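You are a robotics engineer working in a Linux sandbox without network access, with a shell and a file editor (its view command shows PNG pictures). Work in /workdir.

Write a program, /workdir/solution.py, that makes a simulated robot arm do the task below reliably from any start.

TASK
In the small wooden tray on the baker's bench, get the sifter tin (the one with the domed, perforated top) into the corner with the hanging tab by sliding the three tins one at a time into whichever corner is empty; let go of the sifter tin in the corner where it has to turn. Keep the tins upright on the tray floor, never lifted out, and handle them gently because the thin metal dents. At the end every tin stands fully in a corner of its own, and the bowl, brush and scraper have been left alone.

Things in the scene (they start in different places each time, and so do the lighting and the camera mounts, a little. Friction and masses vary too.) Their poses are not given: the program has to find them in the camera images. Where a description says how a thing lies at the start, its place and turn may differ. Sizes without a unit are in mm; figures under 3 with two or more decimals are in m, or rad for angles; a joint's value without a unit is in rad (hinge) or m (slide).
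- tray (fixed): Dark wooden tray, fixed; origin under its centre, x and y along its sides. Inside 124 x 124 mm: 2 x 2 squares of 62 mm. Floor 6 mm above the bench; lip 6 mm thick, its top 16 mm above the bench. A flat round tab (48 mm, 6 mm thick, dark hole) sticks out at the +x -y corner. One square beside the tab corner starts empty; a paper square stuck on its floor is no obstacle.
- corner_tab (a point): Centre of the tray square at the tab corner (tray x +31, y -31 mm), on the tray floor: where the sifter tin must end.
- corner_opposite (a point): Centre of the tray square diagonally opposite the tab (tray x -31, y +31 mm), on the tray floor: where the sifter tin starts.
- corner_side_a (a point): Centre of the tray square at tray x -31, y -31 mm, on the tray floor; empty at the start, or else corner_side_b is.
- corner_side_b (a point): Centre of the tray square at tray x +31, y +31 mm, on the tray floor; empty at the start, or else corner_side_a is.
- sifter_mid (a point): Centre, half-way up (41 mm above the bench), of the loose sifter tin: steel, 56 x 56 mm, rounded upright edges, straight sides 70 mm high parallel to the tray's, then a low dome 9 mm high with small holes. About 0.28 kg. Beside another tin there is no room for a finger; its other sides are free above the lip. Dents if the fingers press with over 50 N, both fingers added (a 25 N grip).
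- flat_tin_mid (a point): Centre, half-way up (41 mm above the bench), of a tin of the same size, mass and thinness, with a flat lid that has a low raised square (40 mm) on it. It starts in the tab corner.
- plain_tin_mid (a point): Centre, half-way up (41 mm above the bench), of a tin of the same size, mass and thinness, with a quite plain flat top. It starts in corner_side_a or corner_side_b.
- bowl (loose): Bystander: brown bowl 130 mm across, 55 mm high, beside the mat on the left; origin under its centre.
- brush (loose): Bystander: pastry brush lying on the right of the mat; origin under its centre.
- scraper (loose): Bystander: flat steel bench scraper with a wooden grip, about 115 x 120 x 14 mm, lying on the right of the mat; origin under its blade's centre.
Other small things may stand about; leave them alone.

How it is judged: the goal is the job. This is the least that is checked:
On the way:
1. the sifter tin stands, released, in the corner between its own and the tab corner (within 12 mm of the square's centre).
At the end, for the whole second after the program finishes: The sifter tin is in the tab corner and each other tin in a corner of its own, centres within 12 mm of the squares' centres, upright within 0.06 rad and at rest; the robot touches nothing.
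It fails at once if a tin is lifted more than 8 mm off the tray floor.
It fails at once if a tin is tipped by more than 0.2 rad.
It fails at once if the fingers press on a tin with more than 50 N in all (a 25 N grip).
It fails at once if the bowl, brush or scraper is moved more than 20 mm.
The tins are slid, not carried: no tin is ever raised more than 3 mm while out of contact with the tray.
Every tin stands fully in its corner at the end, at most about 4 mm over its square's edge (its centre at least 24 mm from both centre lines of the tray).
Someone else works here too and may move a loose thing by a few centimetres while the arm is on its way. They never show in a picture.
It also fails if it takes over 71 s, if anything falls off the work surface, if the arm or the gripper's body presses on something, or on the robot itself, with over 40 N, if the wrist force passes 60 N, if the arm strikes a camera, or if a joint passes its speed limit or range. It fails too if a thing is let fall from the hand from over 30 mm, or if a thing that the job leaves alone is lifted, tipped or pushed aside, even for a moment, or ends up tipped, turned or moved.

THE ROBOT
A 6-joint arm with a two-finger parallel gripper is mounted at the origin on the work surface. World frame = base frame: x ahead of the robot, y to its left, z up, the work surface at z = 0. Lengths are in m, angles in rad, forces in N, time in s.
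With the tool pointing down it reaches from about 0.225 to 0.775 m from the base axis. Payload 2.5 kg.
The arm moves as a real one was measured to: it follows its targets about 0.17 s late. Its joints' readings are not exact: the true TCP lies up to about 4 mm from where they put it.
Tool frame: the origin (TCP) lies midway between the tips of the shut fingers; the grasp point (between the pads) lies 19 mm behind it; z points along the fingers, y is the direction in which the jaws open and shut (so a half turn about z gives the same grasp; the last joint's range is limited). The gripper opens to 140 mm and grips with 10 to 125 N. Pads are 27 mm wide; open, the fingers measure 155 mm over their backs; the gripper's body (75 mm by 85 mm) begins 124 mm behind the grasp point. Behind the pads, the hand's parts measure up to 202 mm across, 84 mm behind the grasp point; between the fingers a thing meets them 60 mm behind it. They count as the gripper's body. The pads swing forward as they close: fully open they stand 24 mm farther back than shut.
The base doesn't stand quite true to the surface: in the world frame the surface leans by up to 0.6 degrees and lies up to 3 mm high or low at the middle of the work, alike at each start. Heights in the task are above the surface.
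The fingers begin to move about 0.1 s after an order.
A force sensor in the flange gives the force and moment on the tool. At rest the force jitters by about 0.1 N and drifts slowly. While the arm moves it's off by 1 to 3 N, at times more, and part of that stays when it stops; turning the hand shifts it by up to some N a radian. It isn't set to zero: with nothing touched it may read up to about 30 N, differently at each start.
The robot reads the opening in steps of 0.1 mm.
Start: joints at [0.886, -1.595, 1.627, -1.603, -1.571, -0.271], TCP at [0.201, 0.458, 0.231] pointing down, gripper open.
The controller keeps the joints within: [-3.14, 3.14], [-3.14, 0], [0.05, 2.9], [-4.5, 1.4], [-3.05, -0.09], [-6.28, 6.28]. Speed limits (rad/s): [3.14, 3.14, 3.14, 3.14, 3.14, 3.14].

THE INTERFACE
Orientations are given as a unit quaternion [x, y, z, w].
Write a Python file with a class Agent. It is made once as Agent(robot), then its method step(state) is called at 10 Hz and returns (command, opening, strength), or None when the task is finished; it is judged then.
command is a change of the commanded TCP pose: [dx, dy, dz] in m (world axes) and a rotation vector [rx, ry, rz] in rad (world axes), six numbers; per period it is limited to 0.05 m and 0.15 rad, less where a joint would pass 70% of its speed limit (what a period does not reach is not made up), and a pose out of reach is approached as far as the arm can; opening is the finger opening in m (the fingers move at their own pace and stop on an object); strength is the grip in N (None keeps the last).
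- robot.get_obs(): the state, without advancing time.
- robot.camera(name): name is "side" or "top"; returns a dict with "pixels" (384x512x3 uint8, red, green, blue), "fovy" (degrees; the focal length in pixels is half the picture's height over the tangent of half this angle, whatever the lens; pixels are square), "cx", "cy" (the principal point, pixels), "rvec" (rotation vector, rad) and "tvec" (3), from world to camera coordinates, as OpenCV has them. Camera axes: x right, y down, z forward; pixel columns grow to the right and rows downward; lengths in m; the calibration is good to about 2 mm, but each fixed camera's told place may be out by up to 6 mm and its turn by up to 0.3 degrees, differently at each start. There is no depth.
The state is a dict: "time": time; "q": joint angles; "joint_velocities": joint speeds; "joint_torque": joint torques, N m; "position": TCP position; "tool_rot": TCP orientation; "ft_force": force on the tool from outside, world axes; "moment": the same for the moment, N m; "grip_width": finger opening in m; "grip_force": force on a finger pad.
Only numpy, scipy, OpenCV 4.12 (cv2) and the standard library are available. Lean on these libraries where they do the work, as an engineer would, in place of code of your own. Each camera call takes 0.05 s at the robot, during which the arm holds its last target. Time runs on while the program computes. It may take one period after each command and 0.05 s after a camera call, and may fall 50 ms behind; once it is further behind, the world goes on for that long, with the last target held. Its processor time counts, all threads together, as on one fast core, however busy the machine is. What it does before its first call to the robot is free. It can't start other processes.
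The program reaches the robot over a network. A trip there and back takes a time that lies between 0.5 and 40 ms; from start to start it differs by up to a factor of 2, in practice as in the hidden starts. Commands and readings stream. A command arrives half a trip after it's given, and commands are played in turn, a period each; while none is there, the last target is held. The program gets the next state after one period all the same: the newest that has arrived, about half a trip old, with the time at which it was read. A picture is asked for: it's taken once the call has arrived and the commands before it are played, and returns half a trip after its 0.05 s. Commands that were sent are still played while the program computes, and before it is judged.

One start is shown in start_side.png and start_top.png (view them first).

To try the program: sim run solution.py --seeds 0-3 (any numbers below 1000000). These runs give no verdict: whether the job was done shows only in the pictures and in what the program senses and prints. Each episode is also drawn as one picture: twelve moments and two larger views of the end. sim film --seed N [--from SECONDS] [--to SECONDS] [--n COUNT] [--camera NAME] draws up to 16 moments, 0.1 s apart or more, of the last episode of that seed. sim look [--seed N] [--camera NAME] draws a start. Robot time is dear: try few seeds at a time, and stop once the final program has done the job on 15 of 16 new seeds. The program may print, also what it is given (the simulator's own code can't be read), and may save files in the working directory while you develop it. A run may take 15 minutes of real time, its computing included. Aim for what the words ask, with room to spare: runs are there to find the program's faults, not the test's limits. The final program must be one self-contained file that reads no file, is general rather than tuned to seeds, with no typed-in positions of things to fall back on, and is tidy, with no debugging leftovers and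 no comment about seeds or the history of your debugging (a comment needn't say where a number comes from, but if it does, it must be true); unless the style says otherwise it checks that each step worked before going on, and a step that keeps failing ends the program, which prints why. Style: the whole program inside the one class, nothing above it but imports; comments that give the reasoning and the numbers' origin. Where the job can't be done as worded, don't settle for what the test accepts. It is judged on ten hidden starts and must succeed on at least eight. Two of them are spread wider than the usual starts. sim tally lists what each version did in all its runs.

View /workdir/start_side.png

View /workdir/start_top.png

```bash
cd /workdir; ls -la; sim --help; sim run --help; sim look --help; sim film --help; nproc; python3 -V
```

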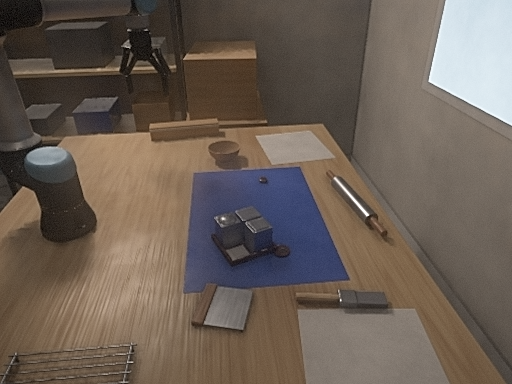

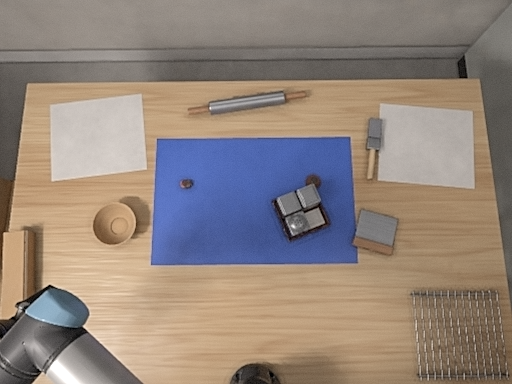

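```text
total 548
drwxr-xr-x  3 agent agent   4096 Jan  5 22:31 .
drwxr-xr-x 23 root  root    4096 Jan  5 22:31 ..
drwxr-xr-x  2 agent agent   4096 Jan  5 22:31 pics
-rw-r--r--  1 agent agent 280208 Jan  1  1970 start_side.png
-rw-r--r--  1 agent agent 266220 Jan  1  1970 start_top.png
usage: sim [-h] {run,look,film,tally} ...

positional arguments:
  {run,look,film,tally}

options:
  -h, --help            show this help message and exit
usage: sim run [-h] [--seeds SEEDS] [--film] program

positional arguments:
  program

options:
  -h, --help     show this help message and exit
  --seeds SEEDS
  --film
usage: sim look [-h] [--seed SEED] [--camera CAMERA]

options:
  -h, --help       show this help message and exit
  --seed SEED
  --camera CAMERA
usage: sim film [-h] [--seed SEED] [--from START] [--to STOP] [--n N]
                [--camera CAMERA]

options:
  -h, --help       show this help message and exit
  --seed SEED
  --from START
  --to STOP
  --n N
  --camera CAMERA
4
Python 3.13.15
```

```bash
cd /workdir; mkdir -p data; cat > grab.py <<'E'
import numpy as np, pickle, os, glob
class Agent:
    def __init__(s, robot): s.r=robot
    def step(s, st):
        d={n:[s.r.camera(n) for _ in range(3)] for n in('top','side')}
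        d['st']=st
        k='%08d'%int(abs(d['top'][0]['tvec'][0])*1e8%1e8)
        pickle.dump(d,open('data/g%s.pkl'%k,'wb'))
        print(k)
        for n in('top','side'): print({a:b for a,b in d[n][0].items() if a!='pixels'})
        print(st)
        return None
E
time sim run grab.py --seeds 0-11; ls data pics
```

```text
seed 0: ran (1.61 s)
  peaks (forces smoothed over 0.04 s; joint_speed as a share of its limit): {'wrist_N': 0.02, 'joint_speed': 0.0}
  printed:
    00712735
    {'fovy': 52.64115700683422, 'cx': 259.1385671092941, 'cy': 193.98850567381876, 'rvec': array([ 2.09014373, -2.14292647,  0.22433425]), 'tvec': array([-0.00712735,  0.55168482,  1.08612468])}
    {'fovy': 52.910357278550215, 'cx': 253.7984310477515, 'cy': 196.15310825513453, 'rvec': array([ 2.09911856, -0.10176612,  0.06045133]), 'tvec': array([-0.55270439,  0.06620593,  1.137695  ])}
    {'time': 0.0, 'q': array([ 0.885696, -1.5945  ,  1.6272  , -1.6035  , -1.5708  , -0.271308]), 'joint_velocities': array([ 1.62795343e-04, -1.76188549e-04, -6.89297055e-04, -1.97974393e-05,
           -5.00193396e-04,  2.76756675e-04]), 'joint_torque': array([-1.59763633e-01, -2.22571755e+01, -2.37242740e+01, -2.69852511e+00,
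           -1.95858444e-02,  1.60446151e-02]), 'position': array([0.2010451 , 0.45780926, 0.23119886]), 'tool_rot': array([8.37282651e-01, 5.46770301e-01, 2.30598491e-06, 1.19526209e-06]), 'ft_force': array([ 3.23529288,  5.62669748, -9.38698347]), 'moment': array([ 0.13528259, -0.18026384, -0.0601352 ]), 'grip_force': 0.0, 'grip_width': 0.14003000000000002}
seed 1: ran (1.61 s)
  peaks (forces smoothed over 0.04 s; joint_speed as a share of its limit): {'wrist_N': 0.02, 'joint_speed': 0.0}
  printed:
    01617061
    {'fovy': 52.64115700683422, 'cx': 259.1385671092941, 'cy': 193.98850567381876, 'rvec': array([ 2.06692022, -2.1518911 ,  0.22609291]), 'tvec': array([0.01617061, 0.54723714, 1.106144  ])}
    {'fovy': 52.910357278550215, 'cx': 253.7984310477515, 'cy': 196.15310825513453, 'rvec': array([ 2.11052729, -0.14039923,  0.03666302]), 'tvec': array([-0.54658161,  0.09009353,  1.13439565])}
    {'time': 0.0, 'q': array([ 0.885696, -1.5945  ,  1.6272  , -1.6035  , -1.5708  , -0.271296]), 'joint_velocities': array([-0.00037752,  0.0002047 , -0.00057406,  0.00027287,  0.00100335,
            0.00095852]), 'joint_torque': array([ -0.1510831 , -22.30966665, -23.70446203,  -2.69258043,
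             0.02464822,   0.03730955]), 'position': array([0.2010451 , 0.45780926, 0.23119886]), 'tool_rot': array([8.37285932e-01, 5.46765278e-01, 2.30599208e-06, 1.19524825e-06]), 'ft_force': array([ 0.67448199, -5.78585158, -2.43194005]), 'moment': array([-0.04833093,  0.03095738, -0.06652373]), 'grip_force': 0.0, 'grip_width': 0.14003000000000002}
seed 2: ran (1.61 s)
  peaks (forces smoothed over 0.04 s; joint_speed as a share of its limit): {'wrist_N': 0.02, 'joint_speed': 0.0}
  printed:
    03851301
    {'fovy': 52.64115700683422, 'cx': 259.1385671092941, 'cy': 193.98850567381876, 'rvec': array([ 2.0082863 , -2.22625507,  0.24393557]), 'tvec': array([0.03851302, 0.55365649, 1.11126358])}
    {'fovy': 52.910357278550215, 'cx': 253.7984310477515, 'cy': 196.15310825513453, 'rvec': array([ 2.13653129, -0.11525224,  0.07128951]), 'tvec': array([-0.56219603,  0.0651615 ,  1.13615453])}
    {'time': 0.0, 'q': array([ 0.885708, -1.5945  ,  1.6272  , -1.6035  , -1.5708  , -0.271296]), 'joint_velocities': array([-0.00047496, -0.00028313,  0.00059003,  0.0005873 ,  0.00062475,
           -0.00029777]), 'joint_torque': array([-1.59619831e-01, -2.23449518e+01, -2.37258383e+01, -2.69932311e+00,
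           -1.59536346e-02, -2.88017704e-02]), 'position': array([0.20103961, 0.45781168, 0.23119886]), 'tool_rot': array([8.37282651e-01, 5.46770301e-01, 2.30599926e-06, 1.19523441e-06]), 'ft_force': array([-0.24718302, -1.8580106 , -8.16789626]), 'moment': array([ 0.07617566,  0.10855619, -0.0252679 ]), 'grip_force': 0.0, 'grip_width': 0.14003000000000002}
seed 3: ran (1.61 s)
  peaks (forces smoothed over 0.04 s; joint_speed as a share of its limit): {'wrist_N': 0.02, 'joint_speed': 0.0}
  printed:
    00698236
    {'fovy': 52.64115700683422, 'cx': 259.1385671092941, 'cy': 193.98850567381876, 'rvec': array([ 2.15200879, -2.10303405,  0.1870553 ]), 'tvec': array([-0.00698236,  0.53359675,  1.12623598])}
    {'fovy': 52.910357278550215, 'cx': 253.7984310477515, 'cy': 196.15310825513453, 'rvec': array([ 2.10479226, -0.11084825,  0.06742477]), 'tvec': array([-0.53956985,  0.07291006,  1.11506521])}
    {'time': 0.0, 'q': array([ 0.885696, -1.5945  ,  1.6272  , -1.6035  , -1.5708  , -0.271296]), 'joint_velocities': array([-6.03636195e-04,  4.57355396e-04,  1.78671486e-04,  7.42838104e-04,
           -3.04822202e-06, -1.14283515e-04]), 'joint_torque': array([-1.93123154e-01, -2.24042343e+01, -2.37348564e+01, -2.65441400e+00,
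            2.93583684e-03, -5.70764969e-03]), 'position': array([0.2010451 , 0.45780926, 0.23119886]), 'tool_rot': array([8.37285932e-01, 5.46765278e-01, 2.30599208e-06, 1.19524825e-06]), 'ft_force': array([2.78405881, 0.27309826, 0.81528253]), 'moment': array([-0.0006663 , -0.03806442, -0.00990839]), 'grip_force': 0.0, 'grip_width': 0.14003000000000002}
seed 4: ran (1.61 s)
  peaks (forces smoothed over 0.04 s; joint_speed as a share of its limit): {'wrist_N': 0.02, 'joint_speed': 0.0}
  printed:
    05023110
    {'fovy': 52.64115700683422, 'cx': 259.1385671092941, 'cy': 193.98850567381876, 'rvec': array([ 2.19948519, -2.01430508,  0.22579684]), 'tvec': array([-0.05023111,  0.54770526,  1.10900658])}
    {'fovy': 52.910357278550215, 'cx': 253.7984310477515, 'cy': 196.15310825513453, 'rvec': array([ 2.11303024, -0.06387072,  0.02796136]), 'tvec': array([-0.52504187,  0.06243619,  1.1839752 ])}
    {'time': 0.0, 'q': array([ 0.885696, -1.5945  ,  1.6272  , -1.6035  , -1.5708  , -0.271296]), 'joint_velocities': array([-3.13318779e-04,  2.51985289e-04, -1.29080162e-04, -4.33762846e-05,
           -2.09322972e-04,  4.62617423e-04]), 'joint_torque': array([-1.66600822e-01, -2.23760103e+01, -2.37350357e+01, -2.68344895e+00,
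           -5.17524798e-02, -2.18722144e-02]), 'position': array([0.2010451 , 0.45780926, 0.23119886]), 'tool_rot': array([8.37285932e-01, 5.46765278e-01, 2.30599208e-06, 1.19524825e-06]), 'ft_force': array([-7.25130486, -0.86510088, -2.04475632]), 'moment': array([-0.00131764,  0.22230649, -0.06980544]), 'grip_force': 0.0, 'grip_width': 0.14003000000000002}
seed 5: ran (1.61 s)
  peaks (forces smoothed over 0.04 s; joint_speed as a share of its limit): {'wrist_N': 0.02, 'joint_speed': 0.0}
  printed:
    04057489
    {'fovy': 52.64115700683422, 'cx': 259.1385671092941, 'cy': 193.98850567381876, 'rvec': array([ 2.0059954 , -2.23177985,  0.23030489]), 'tvec': array([0.04057489, 0.54092924, 1.10163209])}
    {'fovy': 52.910357278550215, 'cx': 253.7984310477515, 'cy': 196.15310825513453, 'rvec': array([ 2.09475653, -0.14398432,  0.04316486]), 'tvec': array([-0.5363972 ,  0.11016816,  1.13684613])}
    {'time': 0.0, 'q': array([ 0.885696, -1.5945  ,  1.6272  , -1.6035  , -1.5708  , -0.271296]), 'joint_velocities': array([-1.56085769e-05,  8.91577991e-04, -2.87764227e-04, -3.91986482e-04,
            3.92117948e-04,  2.64471602e-04]), 'joint_torque': array([-1.62641332e-01, -2.24493759e+01, -2.37751298e+01, -2.66499903e+00,
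           -6.24961804e-02,  1.86690116e-02]), 'position': array([0.2010451 , 0.45780926, 0.23119886]), 'tool_rot': array([8.37285932e-01, 5.46765278e-01, 2.30599208e-06, 1.19524825e-06]), 'ft_force': array([ 1.04149899, -6.52858758, -1.36551408]), 'moment': array([-0.40479948, -0.12326869,  0.266218  ]), 'grip_force': 0.0, 'grip_width': 0.14003000000000002}
seed 6: ran (1.61 s)
  peaks (forces smoothed over 0.04 s; joint_speed as a share of its limit): {'wrist_N': 0.02, 'joint_speed': 0.0}
  printed:
    02983622
    {'fovy': 52.64115700683422, 'cx': 259.1385671092941, 'cy': 193.98850567381876, 'rvec': array([ 2.1408415 , -2.11203982,  0.21000027]), 'tvec': array([-0.02983623,  0.55554788,  1.10530772])}
    {'fovy': 52.910357278550215, 'cx': 253.7984310477515, 'cy': 196.15310825513453, 'rvec': array([ 2.09546268, -0.06160138,  0.06484521]), 'tvec': array([-0.53973854,  0.0676699 ,  1.15075043])}
    {'time': 0.0, 'q': array([ 0.885696, -1.5945  ,  1.6272  , -1.6035  , -1.5708  , -0.271296]), 'joint_velocities': array([-6.50316073e-04,  7.40616179e-04,  1.50725169e-04, -1.05069757e-04,
           -9.90106112e-05,  5.20908967e-04]), 'joint_torque': array([-1.79048243e-01, -2.23802353e+01, -2.37284868e+01, -2.64593631e+00,
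            2.23560316e-02,  1.79323768e-02]), 'position': array([0.2010451 , 0.45780926, 0.23119886]), 'tool_rot': array([8.37285932e-01, 5.46765278e-01, 2.30599208e-06, 1.19524825e-06]), 'ft_force': array([-2.69288078,  7.67546917,  0.80551399]), 'moment': array([0.20154629, 0.05579   , 0.05149124]), 'grip_force': 0.0, 'grip_width': 0.14003000000000002}
seed 7: ran (1.61 s)
  peaks (forces smoothed over 0.04 s; joint_speed as a share of its limit): {'wrist_N': 0.02, 'joint_speed': 0.0}
  printed:
    05610600
    {'fovy': 52.64115700683422, 'cx': 259.1385671092941, 'cy': 193.98850567381876, 'rvec': array([ 2.21882488, -1.98878634,  0.23072487]), 'tvec': array([-0.05610601,  0.5431374 ,  1.08877172])}
    {'fovy': 52.910357278550215, 'cx': 253.7984310477515, 'cy': 196.15310825513453, 'rvec': array([ 2.11216466, -0.13594595,  0.03217739]), 'tvec': array([-0.52505777,  0.08182611,  1.1576851 ])}
    {'time': 0.0, 'q': array([ 0.885696, -1.5945  ,  1.6272  , -1.6035  , -1.5708  , -0.271296]), 'joint_velocities': array([-5.39497069e-04,  9.64782130e-05,  1.34447007e-04,  3.75758318e-04,
            7.99191346e-04, -1.74891467e-04]), 'joint_torque': array([ -0.16764023, -22.33510368, -23.76093199,  -2.60776119,
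            -0.0466258 ,  -0.05563571]), 'position': array([0.2010451 , 0.45780926, 0.23119886]), 'tool_rot': array([8.37285932e-01, 5.46765278e-01, 2.30599208e-06, 1.19524825e-06]), 'ft_force': array([ 1.6501317 , -5.3553993 ,  0.52264966]), 'moment': array([-0.10530268, -0.03991988, -0.01097478]), 'grip_force': 0.0, 'grip_width': 0.14003000000000002}
seed 8: ran (1.61 s)
  peaks (forces smoothed over 0.04 s; joint_speed as a share of its limit): {'wrist_N': 0.02, 'joint_speed': 0.0}
  printed:
    04187539
    {'fovy': 52.64115700683422, 'cx': 259.1385671092941, 'cy': 193.98850567381876, 'rvec': array([ 2.16575711, -2.10971429,  0.23771184]), 'tvec': array([-0.04187539,  0.5502763 ,  1.10841035])}
    {'fovy': 52.910357278550215, 'cx': 253.7984310477515, 'cy': 196.15310825513453, 'rvec': array([ 2.11480957, -0.09722887,  0.04208214]), 'tvec': array([-0.54983893,  0.08468143,  1.16403797])}
    {'time': 0.0, 'q': array([ 0.885696, -1.5945  ,  1.6272  , -1.6035  , -1.5708  , -0.271296]), 'joint_velocities': array([-0.00049798,  0.0003201 ,  0.00013024,  0.00031602,  0.00016701,
            0.00046737]), 'joint_torque': array([-1.73656823e-01, -2.24124266e+01, -2.37942454e+01, -2.60897708e+00,
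           -5.67102912e-02, -1.40371799e-02]), 'position': array([0.2010451 , 0.45780926, 0.23119886]), 'tool_rot': array([8.37285932e-01, 5.46765278e-01, 2.30599208e-06, 1.19524825e-06]), 'ft_force': array([-0.25729074, -0.09528283,  4.99061914]), 'moment': array([-0.05544233,  0.07878548,  0.00140906]), 'grip_force': 0.0, 'grip_width': 0.14003000000000002}
seed 9: ran (1.61 s)
  peaks (forces smoothed over 0.04 s; joint_speed as a share of its limit): {'wrist_N': 0.02, 'joint_speed': 0.0}
  printed:
    01207694
    {'fovy': 52.64115700683422, 'cx': 259.1385671092941, 'cy': 193.98850567381876, 'rvec': array([ 2.06323208, -2.15930999,  0.23262062]), 'tvec': array([0.01207695, 0.55917679, 1.10812051])}
    {'fovy': 52.910357278550215, 'cx': 253.7984310477515, 'cy': 196.15310825513453, 'rvec': array([ 2.11606388, -0.07795053,  0.06136033]), 'tvec': array([-0.55558579,  0.06644327,  1.13991982])}
    {'time': 0.0, 'q': array([ 0.885708, -1.5945  ,  1.6272  , -1.6035  , -1.5708  , -0.271296]), 'joint_velocities': array([-7.86042741e-04, -1.80313138e-04, -1.36980003e-04,  2.56286540e-04,
            2.84879601e-04, -9.67609608e-05]), 'joint_torque': array([ -0.19297932, -22.35414599, -23.72434799,  -2.71939015,
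            -0.05528563,   0.05251589]), 'position': array([0.20103961, 0.45781168, 0.23119886]), 'tool_rot': array([8.37282651e-01, 5.46770301e-01, 2.30599926e-06, 1.19523441e-06]), 'ft_force': array([-2.88840999, -1.90223884, -3.8187452 ]), 'moment': array([ 0.04557062, -0.09248721,  0.00504459]), 'grip_force': 0.0, 'grip_width': 0.14003000000000002}
seed 10: ran (1.61 s)
  peaks (forces smoothed over 0.04 s; joint_speed as a share of its limit): {'wrist_N': 0.02, 'joint_speed': 0.0}
  printed:
    03790880
    {'fovy': 52.64115700683422, 'cx': 259.1385671092941, 'cy': 193.98850567381876, 'rvec': array([ 2.16952453, -2.1149118 ,  0.19258228]), 'tvec': array([-0.0379088 ,  0.53128808,  1.1346912 ])}
    {'fovy': 52.910357278550215, 'cx': 253.7984310477515, 'cy': 196.15310825513453, 'rvec': array([ 2.12361724, -0.06918756,  0.06047882]), 'tvec': array([-0.5553567 ,  0.07001061,  1.14887503])}
    {'time': 0.0, 'q': array([ 0.885696, -1.5945  ,  1.6272  , -1.6035  , -1.5708  , -0.271296]), 'joint_velocities': array([2.55898899e-05, 2.98287177e-04, 5.78112824e-04, 4.20975304e-05,
           3.46456716e-04, 3.14344275e-04]), 'joint_torque': array([-1.91800332e-01, -2.23924730e+01, -2.37648719e+01, -2.64759114e+00,
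            3.54907181e-02,  1.64836059e-03]), 'position': array([0.2010451 , 0.45780926, 0.23119886]), 'tool_rot': array([8.37285932e-01, 5.46765278e-01, 2.30599208e-06, 1.19524825e-06]), 'ft_force': array([ 2.17875653, 10.00125971,  5.82711613]), 'moment': array([-0.40113178, -0.03782074,  0.22781297]), 'grip_force': 0.0, 'grip_width': 0.14003000000000002}
seed 11: ran (1.61 s)
  peaks (forces smoothed over 0.04 s; joint_speed as a share of its limit): {'wrist_N': 0.02, 'joint_speed': 0.0}
  printed:
    03201924
    {'fovy': 52.64115700683422, 'cx': 259.1385671092941, 'cy': 193.98850567381876, 'rvec': array([ 2.17716399, -2.04874075,  0.21375287]), 'tvec': array([-0.03201925,  0.54497765,  1.12026377])}
    {'fovy': 52.910357278550215, 'cx': 253.7984310477515, 'cy': 196.15310825513453, 'rvec': array([ 2.11940804, -0.07813468,  0.03018266]), 'tvec': array([-0.52405487,  0.07611777,  1.17879938])}
    {'time': 0.0, 'q': array([ 0.885696, -1.5945  ,  1.6272  , -1.6035  , -1.5708  , -0.271296]), 'joint_velocities': array([ 9.43310371e-05, -1.40410391e-04, -6.04452709e-04, -3.54014941e-04,
            3.52259338e-05,  9.96591738e-05]), 'joint_torque': array([-1.95593522e-01, -2.23945661e+01, -2.37891642e+01, -2.61307963e+00,
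            3.53964217e-06, -8.46038949e-02]), 'position': array([0.2010451 , 0.45780926, 0.23119886]), 'tool_rot': array([8.37285932e-01, 5.46765278e-01, 2.30599208e-06, 1.19524825e-06]), 'ft_force': array([-4.52550819,  3.04466136, -3.66615271]), 'moment': array([-0.04486838, -0.02499559,  0.04201156]), 'grip_force': 0.0, 'grip_width': 0.14003000000000002}
12 run
data:
g00698236.pkl
g00712735.pkl
g01207694.pkl
g01617061.pkl
g02983622.pkl
g03201924.pkl
g03790880.pkl
g03851301.pkl
g04057489.pkl
g04187539.pkl
g05023110.pkl
g05610600.pkl

pics:

real	0m11.332s
user	0m0.022s
sys	0m0.005s
```

```bash
cd /workdir; cat > v.py <<'E'
import numpy as np,cv2,pickle,glob
fs=sorted(glob.glob('data/g*.pkl'))
for n in('top','side'):
    ims=[pickle.load(open(f,'rb'))[n][0]['pixels'][...,::-1] for f in fs]
    cv2.imwrite(f'all_{n}.png',np.vstack([np.hstack(ims[i:i+4]) for i in (0,4,8)]))
d=pickle.load(open(fs[0],'rb'))
for n in('top','side'):
    c=d[n][0];R=cv2.Rodrigues(c['rvec'])[0];print(-R.T@c['tvec'],(c['pixels'].astype(float)-d[n][1]['pixels']).std())
E
python3 v.py
```

View /workdir/all_top.png

View /workdir/all_side.png

```text
[3.26517117e-01 5.30452536e-04 1.20273356e+00] 3.1257257249938397
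[ 0.43611196 -0.9734765   0.63401246] 3.1772467212236046
```

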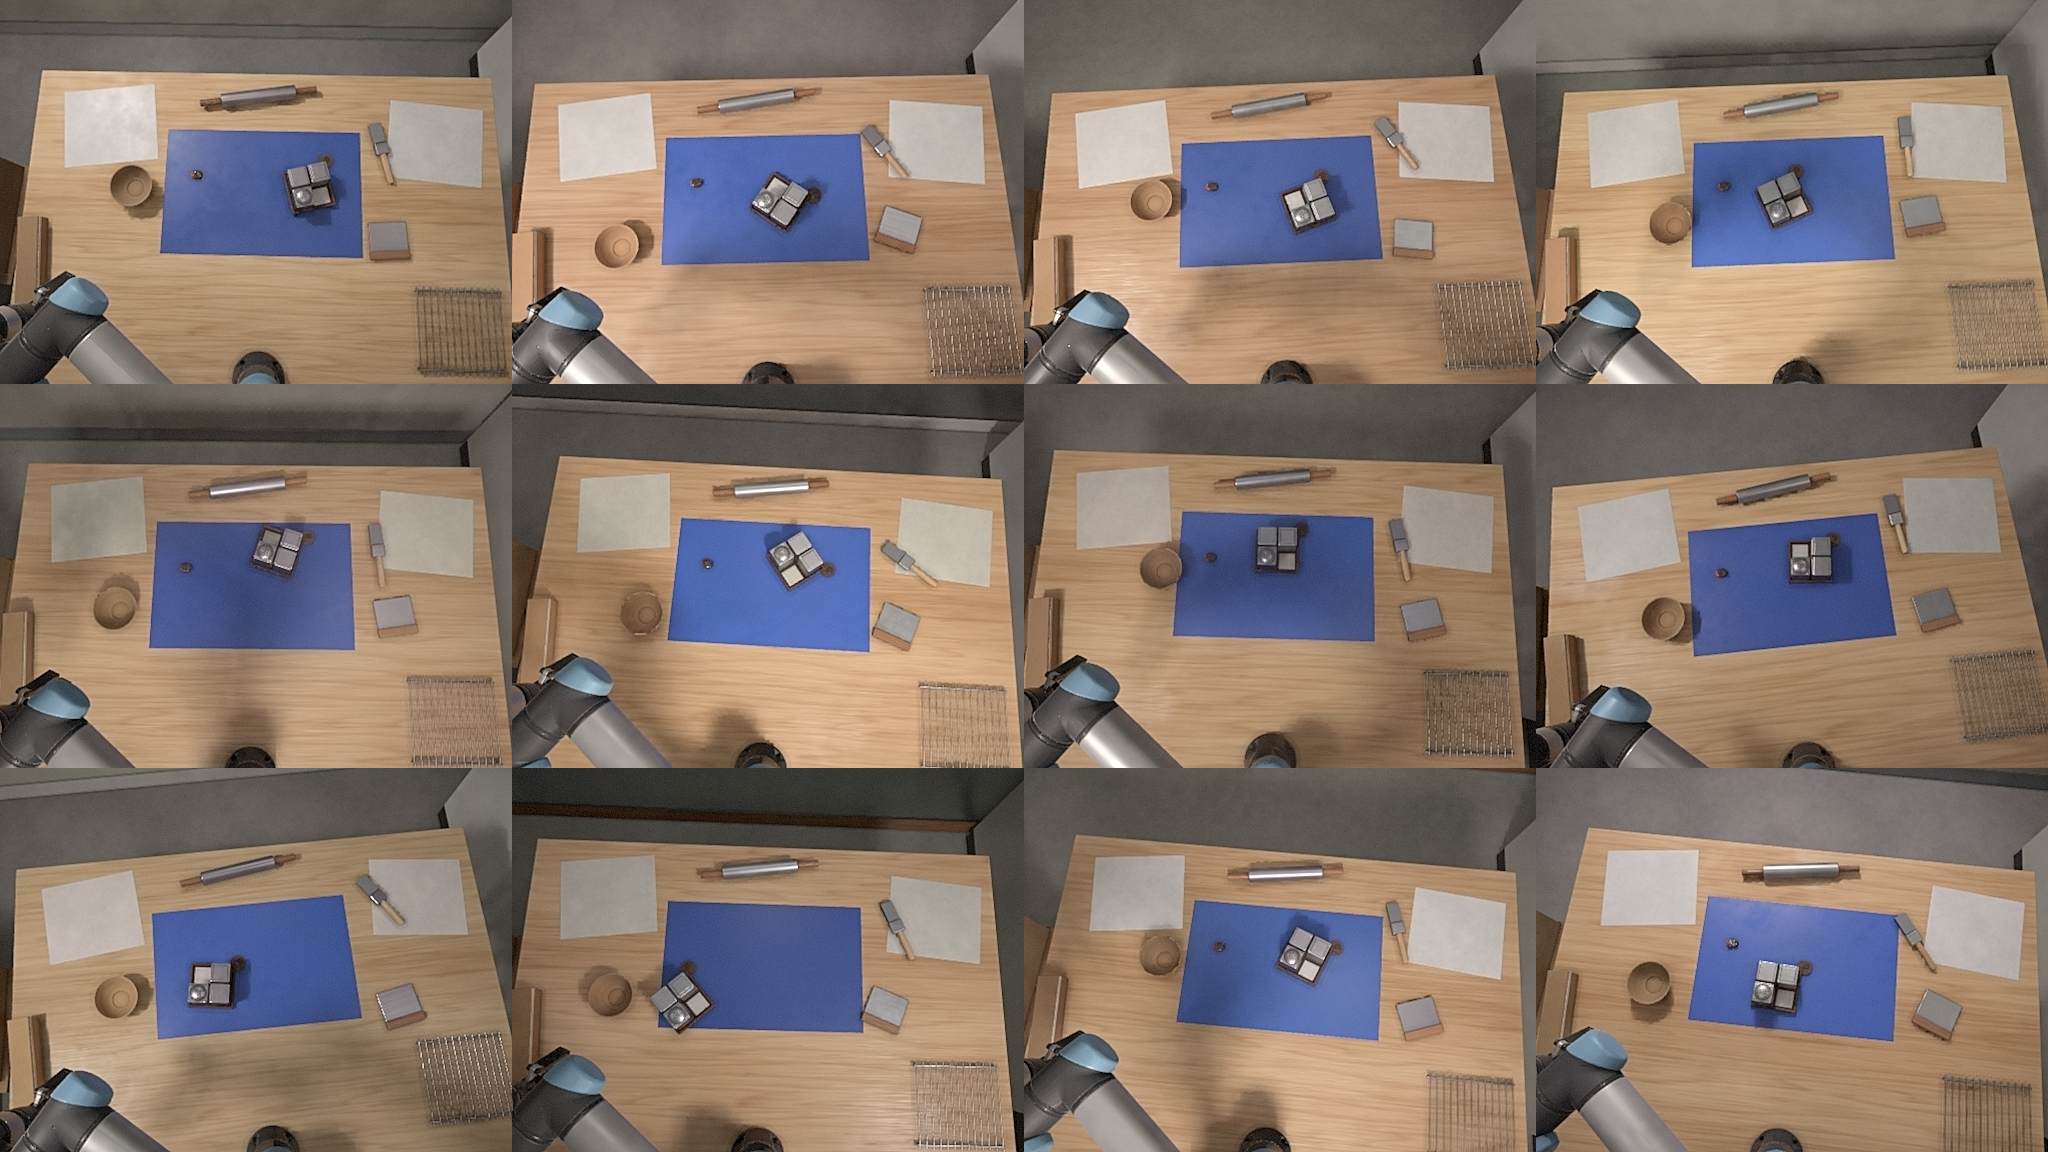

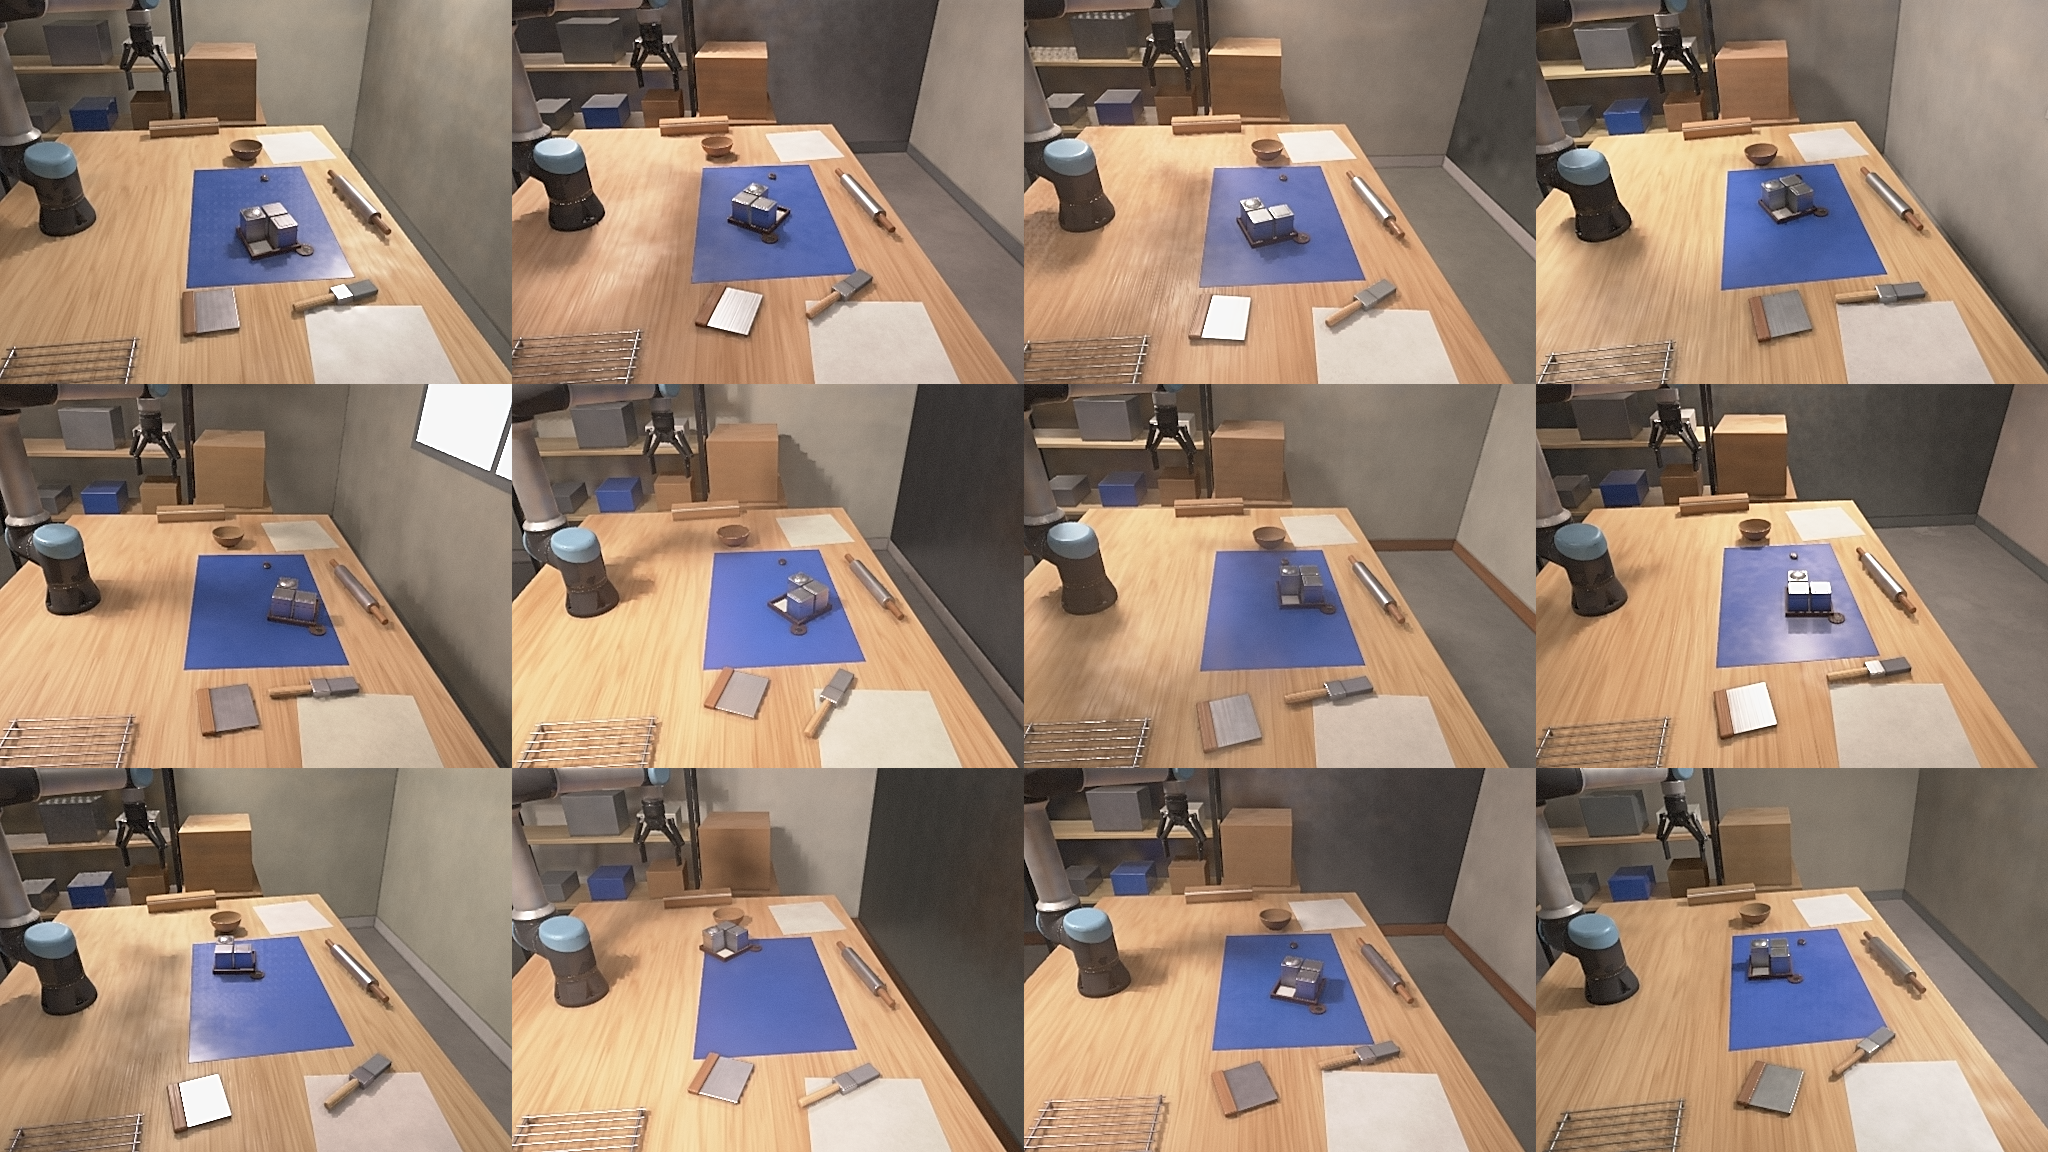

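```bash
cd /workdir; cat > v.py <<'E'
import numpy as np,cv2,pickle,glob
fs=sorted(glob.glob('data/g*.pkl'))
ct=[(310,188),(270,202),(286,205),(249,200),(278,167),(284,176),(254,167),(275,176),(212,218),(172,234),(283,187),(240,220)]
T=[];S=[]
for f,(u,v) in zip(fs,ct):
    d=pickle.load(open(f,'rb'))
    c=d['top'][0];R=cv2.Rodrigues(c['rvec'])[0];o=-R.T@c['tvec'];F=192/np.tan(np.radians(c['fovy']/2))
    r=R.T@[(u-c['cx'])/F,(v-c['cy'])/F,1];p=o+r*(0.04-o[2])/r[2];print(p)
    im=np.mean([x['pixels'] for x in d['top']],0)[...,::-1].astype(np.uint8)
    T.append(cv2.resize(im[v-48:v+48,u-48:u+48],None,fx=5,fy=5,interpolation=cv2.INTER_CUBIC))
    c=d['side'][0];R=cv2.Rodrigues(c['rvec'])[0];F=192/np.tan(np.radians(c['fovy']/2));q=R@p+c['tvec'];u=int(q[0]/q[2]*F+c['cx']);v=int(q[1]/q[2]*F+c['cy'])
    im=np.mean([x['pixels'] for x in d['side']],0)[...,::-1].astype(np.uint8)
    S.append(cv2.resize(im[v-48:v+48,u-48:u+48],None,fx=5,fy=5,interpolation=cv2.INTER_CUBIC))
for n,ims in(('top',T),('side',S)):cv2.imwrite(f'all_{n}.png',np.vstack([np.hstack(ims[i:i+4]) for i in (0,4,8)]))
E
python3 v.py
```

View /workdir/all_top.png

View /workdir/all_side.png

```text
[ 0.5570896  -0.14942582  0.04      ]
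[ 0.52965465 -0.05273084  0.04      ]
[ 0.52547792 -0.09368558  0.04      ]
[0.53398169 0.02555234 0.04      ]
[ 0.64315412 -0.07902348  0.04      ]
[ 0.6106813  -0.07226592  0.04      ]
[ 0.61663002 -0.00653907  0.04      ]
[ 0.61008938 -0.07379886  0.04      ]
[0.48744299 0.12991065 0.04      ]
[0.42617599 0.22584605 0.04      ]
[ 0.5824561  -0.07292836  0.04      ]
[0.46555809 0.05155046 0.04      ]
```

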